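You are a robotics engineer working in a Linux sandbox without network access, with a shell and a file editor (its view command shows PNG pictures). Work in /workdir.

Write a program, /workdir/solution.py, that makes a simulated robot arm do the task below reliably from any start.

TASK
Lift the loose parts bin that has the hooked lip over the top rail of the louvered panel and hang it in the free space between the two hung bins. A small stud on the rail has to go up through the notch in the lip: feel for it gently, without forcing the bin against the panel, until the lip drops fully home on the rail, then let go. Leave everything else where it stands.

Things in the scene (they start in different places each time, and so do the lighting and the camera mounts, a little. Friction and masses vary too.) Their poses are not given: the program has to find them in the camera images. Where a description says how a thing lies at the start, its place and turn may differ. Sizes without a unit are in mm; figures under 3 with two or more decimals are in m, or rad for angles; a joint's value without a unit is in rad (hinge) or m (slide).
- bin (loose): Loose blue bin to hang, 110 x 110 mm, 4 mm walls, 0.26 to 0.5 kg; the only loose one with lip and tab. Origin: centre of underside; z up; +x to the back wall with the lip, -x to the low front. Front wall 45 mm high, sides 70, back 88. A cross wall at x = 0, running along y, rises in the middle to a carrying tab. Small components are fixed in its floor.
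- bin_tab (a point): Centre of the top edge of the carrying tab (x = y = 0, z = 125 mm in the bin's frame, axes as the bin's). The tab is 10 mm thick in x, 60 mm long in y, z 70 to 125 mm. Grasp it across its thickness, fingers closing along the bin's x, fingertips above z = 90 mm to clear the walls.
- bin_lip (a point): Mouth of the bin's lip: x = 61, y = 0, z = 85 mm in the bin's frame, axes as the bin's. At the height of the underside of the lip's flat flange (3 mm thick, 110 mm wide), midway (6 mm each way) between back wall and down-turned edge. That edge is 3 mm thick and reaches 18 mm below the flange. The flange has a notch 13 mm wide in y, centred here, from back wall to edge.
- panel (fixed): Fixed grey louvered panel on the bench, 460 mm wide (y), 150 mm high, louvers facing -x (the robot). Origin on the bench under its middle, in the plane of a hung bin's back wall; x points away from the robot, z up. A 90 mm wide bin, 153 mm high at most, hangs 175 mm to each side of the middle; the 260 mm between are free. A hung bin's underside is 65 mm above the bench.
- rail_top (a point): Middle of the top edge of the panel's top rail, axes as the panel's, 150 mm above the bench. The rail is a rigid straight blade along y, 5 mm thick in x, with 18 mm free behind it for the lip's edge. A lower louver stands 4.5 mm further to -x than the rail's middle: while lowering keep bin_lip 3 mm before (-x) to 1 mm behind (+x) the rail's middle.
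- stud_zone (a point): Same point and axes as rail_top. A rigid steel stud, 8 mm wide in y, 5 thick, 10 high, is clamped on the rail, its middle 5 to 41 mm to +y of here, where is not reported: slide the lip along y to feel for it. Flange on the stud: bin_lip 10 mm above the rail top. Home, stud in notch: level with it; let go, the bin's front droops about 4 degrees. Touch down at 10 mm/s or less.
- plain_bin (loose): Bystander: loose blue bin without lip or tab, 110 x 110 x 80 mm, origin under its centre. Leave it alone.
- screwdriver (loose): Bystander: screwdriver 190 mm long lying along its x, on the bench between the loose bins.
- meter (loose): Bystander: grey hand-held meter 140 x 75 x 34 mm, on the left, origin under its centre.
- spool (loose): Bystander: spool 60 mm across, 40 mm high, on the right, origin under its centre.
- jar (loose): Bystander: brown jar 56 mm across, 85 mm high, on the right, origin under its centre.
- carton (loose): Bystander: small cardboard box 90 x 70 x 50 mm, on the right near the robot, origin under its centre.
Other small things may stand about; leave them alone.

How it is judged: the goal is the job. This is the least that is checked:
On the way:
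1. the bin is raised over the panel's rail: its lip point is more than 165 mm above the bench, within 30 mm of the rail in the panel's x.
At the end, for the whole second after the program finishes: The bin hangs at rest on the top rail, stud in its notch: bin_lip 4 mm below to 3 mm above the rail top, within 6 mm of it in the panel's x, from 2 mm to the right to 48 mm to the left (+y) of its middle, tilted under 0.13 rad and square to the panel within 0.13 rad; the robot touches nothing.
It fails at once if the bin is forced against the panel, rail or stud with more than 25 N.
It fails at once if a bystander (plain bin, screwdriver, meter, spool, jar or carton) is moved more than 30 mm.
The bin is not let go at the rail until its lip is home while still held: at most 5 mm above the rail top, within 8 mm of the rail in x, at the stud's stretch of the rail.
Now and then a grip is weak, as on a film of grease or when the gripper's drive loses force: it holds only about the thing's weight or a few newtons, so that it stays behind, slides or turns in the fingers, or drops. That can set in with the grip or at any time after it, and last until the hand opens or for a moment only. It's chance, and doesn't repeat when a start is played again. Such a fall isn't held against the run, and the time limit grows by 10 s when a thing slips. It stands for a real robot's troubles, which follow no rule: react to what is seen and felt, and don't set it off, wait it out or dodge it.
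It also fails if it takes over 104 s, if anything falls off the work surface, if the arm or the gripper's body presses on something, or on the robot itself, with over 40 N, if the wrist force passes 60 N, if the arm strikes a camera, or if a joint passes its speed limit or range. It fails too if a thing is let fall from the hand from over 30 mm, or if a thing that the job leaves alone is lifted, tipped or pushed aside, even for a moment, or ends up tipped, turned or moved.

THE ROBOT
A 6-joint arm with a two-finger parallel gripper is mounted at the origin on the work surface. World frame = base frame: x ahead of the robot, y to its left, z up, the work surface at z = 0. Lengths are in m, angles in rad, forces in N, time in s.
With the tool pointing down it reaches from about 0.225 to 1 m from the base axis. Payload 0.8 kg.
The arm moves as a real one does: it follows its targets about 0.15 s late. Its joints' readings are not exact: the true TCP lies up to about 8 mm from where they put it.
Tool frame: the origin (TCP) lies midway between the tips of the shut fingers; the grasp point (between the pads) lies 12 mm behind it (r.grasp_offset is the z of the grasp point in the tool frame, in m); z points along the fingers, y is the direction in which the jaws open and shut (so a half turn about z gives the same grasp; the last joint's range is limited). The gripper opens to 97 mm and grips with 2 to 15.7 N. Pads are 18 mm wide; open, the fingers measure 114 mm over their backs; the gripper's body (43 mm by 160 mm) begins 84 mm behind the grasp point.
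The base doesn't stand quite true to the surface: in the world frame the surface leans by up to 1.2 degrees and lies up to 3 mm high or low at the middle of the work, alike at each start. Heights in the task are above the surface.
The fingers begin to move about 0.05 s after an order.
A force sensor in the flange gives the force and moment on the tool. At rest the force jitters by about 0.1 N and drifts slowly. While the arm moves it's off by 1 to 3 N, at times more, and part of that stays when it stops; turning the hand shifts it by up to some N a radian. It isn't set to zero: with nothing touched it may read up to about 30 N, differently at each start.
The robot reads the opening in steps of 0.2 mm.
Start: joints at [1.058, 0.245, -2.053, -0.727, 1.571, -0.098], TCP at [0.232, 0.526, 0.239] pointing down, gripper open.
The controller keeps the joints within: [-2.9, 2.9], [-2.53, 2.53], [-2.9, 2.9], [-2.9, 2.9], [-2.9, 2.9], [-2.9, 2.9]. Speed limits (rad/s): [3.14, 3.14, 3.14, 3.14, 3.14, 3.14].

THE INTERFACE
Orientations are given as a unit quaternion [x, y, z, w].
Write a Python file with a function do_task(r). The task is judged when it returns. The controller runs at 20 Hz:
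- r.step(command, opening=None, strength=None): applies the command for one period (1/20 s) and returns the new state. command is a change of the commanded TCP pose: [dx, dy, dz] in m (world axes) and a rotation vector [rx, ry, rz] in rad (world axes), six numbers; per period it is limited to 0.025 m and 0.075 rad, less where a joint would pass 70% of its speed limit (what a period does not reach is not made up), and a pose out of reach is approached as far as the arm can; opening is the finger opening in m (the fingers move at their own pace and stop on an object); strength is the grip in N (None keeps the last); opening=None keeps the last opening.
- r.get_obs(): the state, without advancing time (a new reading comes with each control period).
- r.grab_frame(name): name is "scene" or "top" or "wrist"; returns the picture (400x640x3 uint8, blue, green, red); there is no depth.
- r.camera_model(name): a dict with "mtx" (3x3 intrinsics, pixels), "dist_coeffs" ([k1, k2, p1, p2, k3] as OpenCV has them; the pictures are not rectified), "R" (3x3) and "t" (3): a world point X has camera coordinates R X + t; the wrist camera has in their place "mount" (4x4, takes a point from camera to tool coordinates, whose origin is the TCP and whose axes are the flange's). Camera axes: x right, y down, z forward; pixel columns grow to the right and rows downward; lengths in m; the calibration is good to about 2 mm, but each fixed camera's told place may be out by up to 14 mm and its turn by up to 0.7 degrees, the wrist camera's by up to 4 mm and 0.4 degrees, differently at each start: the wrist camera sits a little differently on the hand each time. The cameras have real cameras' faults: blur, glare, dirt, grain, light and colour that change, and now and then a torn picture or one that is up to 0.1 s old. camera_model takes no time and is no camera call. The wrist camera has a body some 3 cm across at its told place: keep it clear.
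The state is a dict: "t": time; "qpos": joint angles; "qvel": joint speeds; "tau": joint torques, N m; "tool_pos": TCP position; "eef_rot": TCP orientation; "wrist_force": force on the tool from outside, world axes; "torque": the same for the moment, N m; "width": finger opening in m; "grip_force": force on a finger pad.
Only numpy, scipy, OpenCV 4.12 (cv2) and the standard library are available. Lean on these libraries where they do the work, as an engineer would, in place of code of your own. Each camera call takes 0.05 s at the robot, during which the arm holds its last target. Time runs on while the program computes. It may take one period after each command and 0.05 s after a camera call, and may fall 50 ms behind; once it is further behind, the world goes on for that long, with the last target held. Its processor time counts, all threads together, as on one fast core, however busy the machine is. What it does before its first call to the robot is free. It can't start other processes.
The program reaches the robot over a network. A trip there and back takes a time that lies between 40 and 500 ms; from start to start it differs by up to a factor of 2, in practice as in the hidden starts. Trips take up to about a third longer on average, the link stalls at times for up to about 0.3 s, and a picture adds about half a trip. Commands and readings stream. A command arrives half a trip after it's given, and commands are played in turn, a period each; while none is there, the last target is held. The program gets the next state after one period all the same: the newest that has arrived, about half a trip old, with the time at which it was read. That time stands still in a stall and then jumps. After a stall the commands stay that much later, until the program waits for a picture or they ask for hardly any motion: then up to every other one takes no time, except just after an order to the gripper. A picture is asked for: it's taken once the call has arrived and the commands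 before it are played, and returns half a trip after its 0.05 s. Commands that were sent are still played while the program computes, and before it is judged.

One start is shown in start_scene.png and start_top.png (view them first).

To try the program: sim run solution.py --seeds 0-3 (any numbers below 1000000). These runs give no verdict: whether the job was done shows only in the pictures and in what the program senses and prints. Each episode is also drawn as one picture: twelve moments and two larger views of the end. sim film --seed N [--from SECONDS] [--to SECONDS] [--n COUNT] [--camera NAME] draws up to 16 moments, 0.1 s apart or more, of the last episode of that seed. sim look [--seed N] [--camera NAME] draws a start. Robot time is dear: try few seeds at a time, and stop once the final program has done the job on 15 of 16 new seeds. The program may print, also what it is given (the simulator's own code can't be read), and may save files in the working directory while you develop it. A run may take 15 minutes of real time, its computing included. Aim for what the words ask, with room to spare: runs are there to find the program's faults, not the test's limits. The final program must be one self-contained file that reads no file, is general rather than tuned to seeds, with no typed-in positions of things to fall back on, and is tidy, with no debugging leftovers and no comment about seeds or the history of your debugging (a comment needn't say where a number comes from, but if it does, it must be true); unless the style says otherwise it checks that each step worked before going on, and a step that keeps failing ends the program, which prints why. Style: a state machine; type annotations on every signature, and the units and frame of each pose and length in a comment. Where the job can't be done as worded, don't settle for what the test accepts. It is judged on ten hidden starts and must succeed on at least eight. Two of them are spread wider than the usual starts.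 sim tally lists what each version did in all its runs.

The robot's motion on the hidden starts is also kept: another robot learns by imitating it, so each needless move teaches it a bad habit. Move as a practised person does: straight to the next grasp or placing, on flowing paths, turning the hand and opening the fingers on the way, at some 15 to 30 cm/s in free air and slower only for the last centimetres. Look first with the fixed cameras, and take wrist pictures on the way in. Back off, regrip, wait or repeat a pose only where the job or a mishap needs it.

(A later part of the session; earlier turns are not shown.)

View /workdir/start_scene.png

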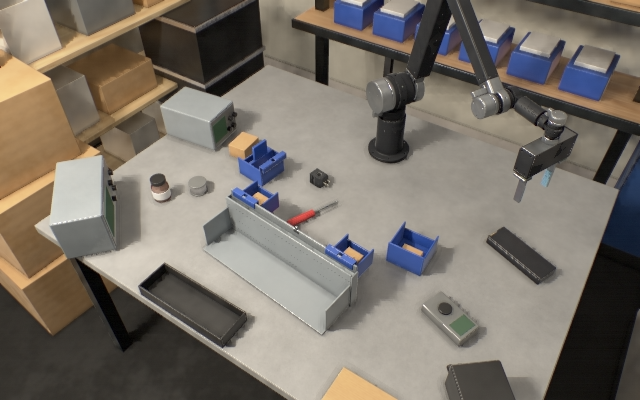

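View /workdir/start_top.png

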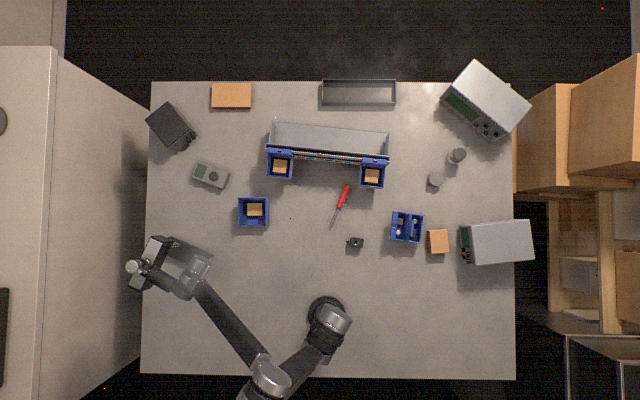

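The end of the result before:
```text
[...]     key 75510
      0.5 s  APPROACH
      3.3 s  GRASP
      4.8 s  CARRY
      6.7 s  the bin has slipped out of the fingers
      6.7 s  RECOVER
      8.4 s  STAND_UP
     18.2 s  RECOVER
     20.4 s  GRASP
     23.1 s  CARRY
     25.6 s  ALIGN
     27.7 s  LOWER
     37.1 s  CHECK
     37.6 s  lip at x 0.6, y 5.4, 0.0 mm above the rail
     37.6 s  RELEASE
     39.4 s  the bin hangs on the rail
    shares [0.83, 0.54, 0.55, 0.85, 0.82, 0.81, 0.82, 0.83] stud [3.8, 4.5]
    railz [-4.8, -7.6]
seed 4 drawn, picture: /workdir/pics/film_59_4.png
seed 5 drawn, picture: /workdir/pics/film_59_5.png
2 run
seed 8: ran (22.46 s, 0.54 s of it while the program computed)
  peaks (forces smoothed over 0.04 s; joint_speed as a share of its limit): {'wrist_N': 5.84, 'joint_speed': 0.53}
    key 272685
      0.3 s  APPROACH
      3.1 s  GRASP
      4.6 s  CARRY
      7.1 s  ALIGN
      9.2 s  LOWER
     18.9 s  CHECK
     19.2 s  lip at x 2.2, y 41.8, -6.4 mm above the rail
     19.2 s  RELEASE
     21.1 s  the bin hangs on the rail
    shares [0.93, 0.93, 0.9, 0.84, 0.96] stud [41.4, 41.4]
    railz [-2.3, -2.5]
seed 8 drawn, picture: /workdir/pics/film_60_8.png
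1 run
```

```bash
cd /workdir; sim film --seed 2 --from 11.5 --to 26 --n 12
```

```bash
cd /workdir; cat solution.py | sed -n '/^# -* the job/,$p'; awk 'length>120{print FILENAME":"NR": "length}' solution.py
```

```text
picture: /workdir/pics/part_0_2.png
```

```text
# ---------------------------------------------------------------------------------- the job
class State(Enum):
    LOCATE = auto()    # find the bin and the panel with the fixed cameras
    APPROACH = auto()  # go over the bin and measure it with the wrist camera
    GRASP = auto()     # take the tab
    CARRY = auto()     # bring the bin before the panel and find the rail and the stud
    ALIGN = auto()     # bring the lip over the rail and measure again
    LOWER = auto()     # lower the lip until it touches
    CHECK = auto()     # see what it rests on
    FEEL = auto()      # slide the flange over the stud until the notch takes it
    RELEASE = auto()   # let go, withdraw and see that the bin hangs
    RECOVER = auto()   # find the bin again after it has left the fingers
    STAND_UP = auto()  # put a bin that has fallen over back on its base
    DONE = auto()


class Job:
    """The state machine: each state's method does its step, checks it and names the next state."""

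    def __init__(self, robot: Any) -> None:
        self.arm = Arm(robot)
        self.panel: Optional[Array] = None    # pose of the panel
        self.rail_measured = False            # whether the wrist camera has confirmed that pose
        self.bin = np.eye(4)                  # pose of the bin when last seen
        self.first_place = np.eye(4)          # pose of the bin as it stood at the start
        self.in_hand = np.eye(4)              # pose of the held bin in the tool frame
        self.sight: Optional[tuple[View, Array]] = None  # picture of the rail, and the bin's pose in it
        self.stud_y: Optional[float] = None   # panel frame, if the stud has been seen
        self.aim_x, self.aim_y = LOWER_X, float(np.mean(STUD_RANGE))  # panel frame, where the lip is lowered
        self.retry_x = itertools.cycle((2 * MM, -2 * MM, 0.0))  # shifts of LOWER_X after a catch on the way down
        self.free_force = np.zeros(3)         # N, world axes, wrist force with the bin hanging free
        self.home_below: Optional[float] = None  # lip height under which it is home, once the notch has been felt
        self.tab_offset = 0.0                 # tool frame, y at which the wrist camera sees a held tab
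        self.start = self.arm.tool            # TCP pose from which the fixed cameras have a free view
        self.disturbed = False                # whether the bin may have come to rest askew

    def run(self) -> None:
        state, entries = State.LOCATE, dict.fromkeys(State, 0)
        while state is not State.DONE:
            entries[state] += 1
            if entries[state] > MAX_TRIES:
                raise Failure(f"{state.name} was tried {MAX_TRIES} times and the bin does not hang")
            if self.arm.state["t"] > TIME_LIMIT:
                raise Failure(f"out of time before {state.name}")
            self.report(state.name)
            try:
                state = getattr(self, state.name.lower())()
            except BinLost:
                self.report("the bin has slipped out of the fingers")
                self.bin = self.arm.tool @ self.in_hand
                state = State.RECOVER
        self.report("the bin hangs on the rail")

    def report(self, text: str) -> None:
        print(f"{self.arm.state['t']:5.1f} s  {text}")

    # ------------------------------------------------------------------ helpers
    def lip_of(self, pose: Array) -> Array:
        """Lip of a bin with this pose: panel-frame x and y, and height above the rail top."""
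        return apply(inverse(self.panel) @ pose, LIP) - (0, 0, RAIL_Z)

    def lip(self) -> Array:
        """The same for the held bin, now."""
        return self.lip_of(self.arm.tool @ self.in_hand)

    def is_hooked(self, pose: Array) -> bool:
        x, y, height = self.lip_of(pose)
        return self.rail_measured and abs(x) < 0.015 and abs(y) < 0.1 and height > -0.02

    def tool_for_lip(self, x: float, y: float, height: float) -> Array:
        """TCP pose that holds the bin square to the panel with its lip there (see lip_of)."""
        lip = make_pose((x, y, RAIL_Z + height), (0, HANG_TILT, 0))
        return self.panel @ lip @ make_pose(-LIP) @ inverse(self.in_hand)

    def best_way_round(self, grasp: Array, carried: Array) -> Array:
        """Of a TCP pose and its half turn, the one with less turning to it and on to `carried @ grasp`."""
        def cost(pose: Array) -> float:
            yaw, final_yaw = pose_to_vector(pose)[3], pose_to_vector(carried @ pose)[3]
            cramped = not (wrist_has_room(pose) and wrist_has_room(carried @ pose))
            return abs(yaw - self.arm.target[3]) + abs(final_yaw - yaw) + 100 * cramped

        return min((grasp, grasp @ make_pose((0, 0, 0), (0, 0, np.pi))), key=cost)

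    def grasp_pose(self) -> Array:
        """TCP pose on the tab."""
        grasp = self.bin @ make_pose(GRASP, (0, 0, np.pi / 2)) @ DOWN
        return self.best_way_round(grasp, self.panel @ inverse(self.bin)) @ make_pose((0, -self.tab_offset, 0))

    def correct_panel(self, measured: Array) -> None:
        """Carry what the wrist camera saw of the bin over to the panel: the top camera's error, the bench."""
        lean = np.cross((0, 0, 1), measured[:3, 2])
        lean *= min(1.0, MAX_LEAN / (np.linalg.norm(lean) + 1e-9))
        apart = (self.panel[:3, 3] - self.bin[:3, 3]) * (1, 1, 0)
        self.panel = make_pose(measured[:3, 3], lean) @ make_pose(apart, (0, 0, yaw_of(self.panel)))

    def measure_held_bin(self) -> tuple[View, Array]:
        """Take a wrist picture and update how the bin sits in the fingers. Returns it and the bin's pose."""
        self.arm.settle()
        for _ in range(3):
            view = self.arm.look("wrist")
            pivot = view.tool @ self.in_hand @ make_pose(GRASP)
            guesses = [pivot @ make_pose((0, 0, -slide), (turn, 0, 0)) @ make_pose(-GRASP)
                       for turn in (0, 0.25, -0.25) for slide in (0, 0.012, 0.024)]
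            pose = best_fit(view, guesses, (0.001, 0.008, 0.01, 0.1, 1e-4, 1e-4))  # the pads fix two turns
            if pose is not None:
                self.in_hand = inverse(view.tool) @ pose
                self.tab_offset = float(np.clip(apply(self.in_hand, GRASP)[1], -5 * MM, 5 * MM))
                return view, pose
            self.arm.step()
        raise Failure("the held bin cannot be made out in the wrist pictures")

    def found(self, pose: Array) -> State:
        """Note where the loose bin is and name the state that picks it up."""
        self.bin = pose
        return State.GRASP if tilt_of(pose) < MAX_GRASP_TILT else State.STAND_UP

    def aim_at_stud(self) -> None:
        """Aim the notch at the stud if it shows, else at the end of its range to feel from there."""
        self.stud_y = find_stud(self.sight[0], self.panel)
        self.aim_y = STUD_RANGE[0] - STUD_MARGIN if self.stud_y is None else self.stud_y

    def contact_force(self) -> Array:
        """Force on the held bin from what it touches (N, panel axes)."""
        return (self.arm.state["wrist_force"] - self.free_force) @ self.panel[:3, :3]

    def is_touching(self) -> bool:
        force = self.contact_force()
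        return force[2] > TOUCH_FORCE or np.hypot(*force[:2]) > SIDE_FORCE

    def is_pressed(self) -> bool:
        """A touch that stands out from the force errors of a brisk move."""
        return bool(np.linalg.norm(self.contact_force()) > SIDE_FORCE)

    def nudge(self, offset: Any) -> None:
        """One period that shifts the hand by an offset in the panel's axes."""
        self.arm.nudge(self.panel[:3, :3] @ offset)

    def creep(self, speed_y: float, speed_z: float) -> None:
        """One period along the rail and up (m/s); across the rail the lip keeps its line but yields to a push."""
        if not self.arm.fresh:  # never press on blindly while the link stalls
            self.arm.step()
            return
        push, _, load = self.contact_force()
        give = (push - np.clip(push, -1.5, 1.5)) * 0.6 * MM  # m/s
        self.aim_x += give * PERIOD
        steer = 1.5 * (self.aim_x - self.lip()[0]) * (load < TOUCH_FORCE / 2)  # under load the arm only flexes
        speed_x = np.clip(steer + give, -4 * MM, 4 * MM)
        self.nudge(np.array([speed_x, speed_y, speed_z]) * PERIOD)

    def ease_off(self) -> bool:
        """Take back the travel that was under way at a touch. Returns whether the touch was real."""
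        force = self.contact_force()
        self.nudge(force / np.linalg.norm(force) * TOUCH_SPEED * 0.3)
        return self.arm.wait_for(lambda: self.arm.fresh and self.is_touching(), 0.2)

    # ------------------------------------------------------------------ states
    def locate(self) -> State:
        views = [self.arm.look("top"), self.arm.look("scene")]
        panel = self.panel if self.disturbed else find_panel(*views)
        pose = None if panel is None else find_bin(views, panel)
        if pose is None:
            self.report("the panel was not found" if panel is None else "the bin was not found")
            return State.LOCATE
        self.panel, self.bin = panel, pose
        return State.APPROACH

    def approach(self) -> State:
        arm, hover = self.arm, shifted(self.grasp_pose(), (0, 0, HOVER))
        path = [(hover, FREE_SPEED)]
        middle = (arm.target + pose_to_vector(hover)) / 2
        radius = np.hypot(*middle[:2])
        if radius < min(0.33, np.hypot(*hover[:2, 3]) - 0.02):  # swing wide of the base
            via = make_pose([*middle[:2] * 0.35 / radius, middle[2]], (0, 0, middle[3]))
            path.insert(0, (via @ DOWN, FREE_SPEED))
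        arm.move(path, OPENING, blend=0.6)
        arm.settle(0.1)
        view = arm.look("wrist")
        yaws = yaw_of(self.bin) + QUARTERS
        guesses = [pose for _, pose in match_turns([view], BIN, BIN_TINT, self.bin[:3, 3], yaws)]
        if self.disturbed:
            pose = fit_fallen(view, guesses)
        else:
            pose = best_fit(view, guesses, (0.02, 0.02, 0.008, 0.015, 0.015, 0.2))
        if pose is None:
            self.report("no upright bin is where it was expected")
            return State.RECOVER
        if not self.disturbed:
            self.correct_panel(pose)
            self.first_place = pose
        return self.found(pose)

    def grasp(self) -> State:
        arm, grasp, hooked = self.arm, self.grasp_pose(), self.is_hooked(self.bin)
        arm.move([(grasp @ make_pose((0, 0, -0.05)), NEAR_SPEED), (grasp, NEAR_SPEED)], OPENING, blend=0.4)
        if hooked:  # on the rail the bin cannot slide to meet the fingers
            arm.settle()
        if not arm.close_on(TAB_THICKNESS, SOFT_GRIP if hooked else GRIP):
            self.report(f"no firm grip on the tab ({arm.state['width'] / MM:.1f} mm, {arm.state['grip_force']:.1f} N)")
            return State.RECOVER
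        arm.holding, self.in_hand = True, inverse(grasp) @ self.bin
        if not hooked:
            return State.CARRY
        return State.CHECK if self.lip()[2] < STUD_HEIGHT * 0.65 else State.ALIGN

    def carry_path(self) -> list[tuple[Array, float]]:
        """Up, then level and by the shortest clear way round the hung bins, turning on the way."""
        start, end = self.arm.tool, self.tool_for_lip(SURVEY_X, np.mean(STUD_RANGE), CROSS_HEIGHT)
        a, b = (apply(inverse(self.panel), pose[:3, 3]) for pose in (start, end))  # panel frame
        lifted = np.r_[a[:2], b[2] + 0.008]
        away = from_panel(lifted)
        gap = np.linalg.norm(away)
        clear = lifted + away / gap * max(TURNING_ROOM - gap, 0)  # the bin must not turn before it is here
        side = np.sign(a[1] - b[1])
        posts = [np.array([x, y, b[2]]) for x, y in  # panel frame, round the hung bin on this side
                 ((-0.15, side * 0.34), (-0.22, side * 0.27), (-0.22, b[1] + side * 0.05))]
        for count in range(len(posts) + 1):
            corners = [clear, *posts[len(posts) - count:], b]
            track = np.vstack([np.linspace(p, q, 20) for p, q in itertools.pairwise(corners)])
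            if min(np.linalg.norm(from_panel(point)) for point in track) > TURNING_ROOM - 0.005:
                break
        travelled = np.r_[0, np.cumsum(np.linalg.norm(np.diff(corners, axis=0), axis=1))]
        yaws = np.interp(travelled, (0, travelled[-1]), (pose_to_vector(start)[3], pose_to_vector(end)[3]))
        turning = [make_pose(apply(self.panel, point), (0, 0, yaw)) @ DOWN
                   for point, yaw in zip([lifted, *corners[:-1]], [yaws[0], *yaws])]
        path = [(shifted(start, (0, 0, 0.02)), NEAR_SPEED), *((pose, FREE_SPEED) for pose in [*turning, end])]
        if self.disturbed and gap < TURNING_ROOM:  # a fallen bin's lip may lie under a louver or a hung bin
            out = self.panel[:3, :3] @ (clear - lifted) * 0.6
            path[:2] = [(shifted(start, out + (0, 0, 0.02)), NEAR_SPEED / 2), (shifted(turning[0], out), FREE_SPEED)]
        return path

    def carry(self) -> State:
        self.arm.move(self.carry_path(), blend=0.6)
        for back in (0.0, 0.015, 0.03):
            if back:
                self.arm.move([(self.tool_for_lip(SURVEY_X - back, self.aim_y, CROSS_HEIGHT), NEAR_SPEED)])
            self.sight = self.measure_held_bin()
            rough = find_rail(self.sight[0], self.panel)
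            panel = None if rough is None else fit_rail([self.sight], rough)
            if panel is not None:
                self.panel, self.rail_measured = panel, True
                self.aim_at_stud()
                return State.ALIGN
        raise Failure("the rail cannot be made out in the wrist pictures")

    def align(self) -> State:
        arm, (_, y, height) = self.arm, self.lip()
        arm.strength = GRIP
        path = [(self.tool_for_lip(ALIGN_X, self.aim_y, CROSS_HEIGHT), NEAR_SPEED)]
        if self.is_hooked(arm.tool @ self.in_hand) and height < CROSS_HEIGHT - 8 * MM:  # unhook first
            path[:0] = [(self.tool_for_lip(LOWER_X, y, height + 8 * MM), 0.02),
                        (self.tool_for_lip(LOWER_X, y, CROSS_HEIGHT), 0.04)]
        elif height < CROSS_HEIGHT - 8 * MM:  # the bin has slid down in the fingers
            path.insert(0, (self.tool_for_lip(SURVEY_X / 2, y, CROSS_HEIGHT), NEAR_SPEED))
        arm.move(path, blend=0.4)
        panel = fit_rail([self.sight, self.measure_held_bin()], self.panel)
        if panel is None:
            self.report("the rail does not show beside the lip")
            return State.CARRY if self.lip()[0] < ALIGN_X / 2 else State.ALIGN
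        self.panel, self.home_below = panel, None
        self.aim_at_stud()
        self.free_force = np.array(arm.state["wrist_force"])
        short = self.aim_x - 1.5 * MM  # joint friction carries the hand on a little as it turns downward
        arm.move([(self.tool_for_lip(short, self.aim_y, CROSS_HEIGHT - 3 * MM), 0.05),
                  (self.tool_for_lip(short, self.aim_y, SLOW_HEIGHT), 0.025)], blend=0.25, stop=self.is_pressed)
        return State.CHECK if self.is_pressed() else State.LOWER

    def lower(self) -> State:
        for _ in range(round(20 / PERIOD)):
            x, y, height = self.lip()
            if height < -7 * MM or (self.is_touching() and self.ease_off()):
                break
            off_x, off_y = self.aim_x - x, self.aim_y - y
            on_line = np.clip(2 - max(abs(off_x) / MM, abs(off_y) / (2 * MM)), 0, 1)
            # Along the rail the base joint sticks and jumps, so small errors there are left alone.
            self.creep(np.clip(1.5 * off_y, -SLIDE_SPEED, SLIDE_SPEED) * (abs(off_y) > 1.3 * MM), -TOUCH_SPEED * on_line)
        return State.CHECK

    def check(self) -> State:
        _, held = self.measure_held_bin()
        x, y, height = self.lip_of(held)
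        self.report(f"lip at x {x / MM:.1f}, y {y / MM:.1f}, {height / MM:.1f} mm above the rail")
        if abs(x) > 8 * MM or not -12 * MM < height < STUD_HEIGHT + 5 * MM:
            self.aim_x = LOWER_X + next(self.retry_x)
            return State.ALIGN
        over_stud = self.stud_y is not None and abs(y - self.stud_y) < 2.5 * MM
        home_below = STUD_HEIGHT * (0.65 if over_stud else 0.45) if self.home_below is None else self.home_below
        return State.RELEASE if height < home_below else State.FEEL

    def feel(self) -> State:
        _, y, rest_height = self.lip()
        low, high = STUD_RANGE[0] - STUD_MARGIN, STUD_RANGE[1] + STUD_MARGIN
        goals = [high, low] if self.stud_y is None else [y + 7 * MM, y - 7 * MM, high, low]
        for goal in goals:
            way = np.sign(goal - self.lip()[1])
            while way * (goal - self.lip()[1]) > 0 and self.arm.state["t"] < TIME_LIMIT:
                force, (_, y, height) = self.contact_force(), self.lip()
                blocked = -way * force[1] > SIDE_FORCE / 2 + 0.6 * max(force[2], 0)  # more than friction
                if blocked:
                    self.nudge((0, -way * 4 * MM, 1 * MM))
                    self.arm.wait_for(lambda: not self.is_touching(), 0.6)
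                    self.aim_y, self.home_below = y - way * 2.5 * MM, 0.9 * STUD_HEIGHT
                    return State.LOWER
                if height < rest_height - 3 * MM:
                    self.aim_y, self.home_below = y, rest_height - STUD_HEIGHT / 2
                    return State.LOWER
                if force[2] < TOUCH_FORCE / 2:  # nothing under the flange: it may be over the notch
                    self.creep(0, -TOUCH_SPEED / 2)
                else:
                    self.creep(way * SLIDE_SPEED, np.clip(0.4 * MM * (force[2] - 3), -TOUCH_SPEED, TOUCH_SPEED))
        self.report("the notch did not find the stud")
        return State.ALIGN

    def release(self) -> State:
        arm = self.arm
        self.bin = arm.tool @ self.in_hand
        self.panel = shifted(self.panel, (0, 0, max(self.lip()[2], -3 * MM)))  # the touch has shown the rail's height
        arm.open_to(OPENING)
        arm.move([(shifted(arm.tool, (0, 0, HOVER)), NEAR_SPEED)], blend=0.4)
        arm.settle()
        pose = best_fit(arm.look("wrist"), [self.bin], (0.01, 0.01, 0.01, 0.05, 0.1, 0.05))
        if pose is not None:
            x, _, height = self.lip_of(pose)
            if abs(x) < 10 * MM and abs(height) < 7 * MM:
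                return State.DONE
        self.report("the bin does not hang as it should")
        return State.RECOVER

    def recover(self) -> State:
        arm, self.disturbed = self.arm, True
        if arm.state["width"] < OPENING / 2:
            arm.open_to(OPENING)
        above = make_pose([*self.bin[:2, 3], SEARCH_Z], (0, 0, arm.target[3])) @ DOWN
        rise = shifted(arm.tool, (0, 0, max(0.0, 0.2 - arm.tool[2, 3])))
        arm.move([(rise, NEAR_SPEED), (above, NEAR_SPEED)])
        arm.settle()
        view = arm.look("wrist")
        if self.is_hooked(self.bin):
            hung = [self.panel @ make_pose((0, self.lip_of(self.bin)[1], RAIL_Z + height), (0, -0.07, 0))
                    @ make_pose(-LIP) for height in (0, STUD_HEIGHT)]
            pose = best_fit(view, hung, (0.01, 0.02, 0.01, 0.15, 0.1, 0.05))
            if pose is not None and self.is_hooked(pose):
                self.bin = pose
                return State.GRASP
        rough = find_bin([view], self.panel)
        pose = None if rough is None else fit_fallen(view, [rough])
        if pose is not None:
            return self.found(pose)
        rough = find_fallen(view, self.panel)
        if rough is None:  # not in the wrist picture: give the fixed cameras a free view
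            arm.move([(self.start, FREE_SPEED)])
            return State.LOCATE
        pose = fit_fallen(view, [rough]) if tilt_of(rough) < 1 else None
        if pose is None and tilt_of(rough) < MAX_GRASP_TILT:  # too near the picture's edge to be measured
            self.bin = rough
            return State.APPROACH
        return self.found(rough if pose is None else pose)

    def stand_up(self) -> State:
        """Pinch the tab along the axis of the tilt, so that the bin swivels upright as it is raised."""
        arm, up = self.arm, self.bin[2, :3]  # the world's z in the bin's axes
        on_side = abs(up[1]) > abs(up[0])
        thickness, edge = (TAB_THICKNESS, np.array([0, 1, 0])) if on_side else (TAB_LENGTH, np.array([1, 0, 0]))
        jaws = self.bin[:3, :3] @ np.cross(edge, (0, 0, 1))
        foot = apply(self.bin, -0.055 * np.sign(up @ edge) * edge)  # world, middle of the base's lowest edge
        axis = np.cross(self.bin[:3, 2], (0, 0, 1))
        turn = axis / np.linalg.norm(axis) * tilt_of(self.bin)

        def raised(share: float) -> Array:
            """Pose of the bin after this share of its turn about the foot, which comes off the bench a little."""
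            return make_pose(foot + (0, 0, 0.02 * share), share * turn) @ make_pose(-foot) @ self.bin

        def pinching(pose: Array, hand: Array) -> Array:
            """TCP pose, turned like `hand`, with the pads on the tab of a bin at this pose."""
            return shifted(hand, apply(pose, PINCH) + (0, 0, arm.robot.grasp_offset) - hand[:3, 3])

        hand = pinching(raised(1), make_pose((0, 0, 0), (0, 0, np.arctan2(-jaws[0], jaws[1]))) @ DOWN)
        hand = self.best_way_round(hand, self.first_place @ inverse(raised(1)))
        grasp, place = pinching(self.bin, hand), self.first_place @ inverse(raised(1)) @ hand
        arm.move([(shifted(grasp, (0, 0, 0.2 - grasp[2, 3])), FREE_SPEED), (grasp, NEAR_SPEED)], thickness + 0.03)
        if arm.close_on(thickness, SOFT_GRIP):
            arc = [(pinching(raised(share), hand), 0.1) for share in (0.25, 0.5, 0.75, 1)]
            over = [(shifted(pose, (0, 0, SEARCH_Z + 0.02 - pose[2, 3])), NEAR_SPEED) for pose in (hand, place)]
            arm.move([*arc, *over, (shifted(place, (0, 0, 0.03)), NEAR_SPEED), (place, 0.04)],
                     stop=lambda: arm.state["width"] < thickness / 2)
            arm.settle()
        self.bin = shifted(self.first_place, (arm.tool - place)[:3, 3] * (1, 1, 0))
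        arm.open_to(thickness + 0.03)
        return State.RECOVER


def do_task(r: Any) -> None:
    cv2.setNumThreads(1)
    try:
        Job(r).run()
    except Failure as reason:
        print(f"Stopped: {reason}")
solution.py:335: 121
solution.py:590: 126
solution.py:893: 121
```

View /workdir/pics/part_0_2.png

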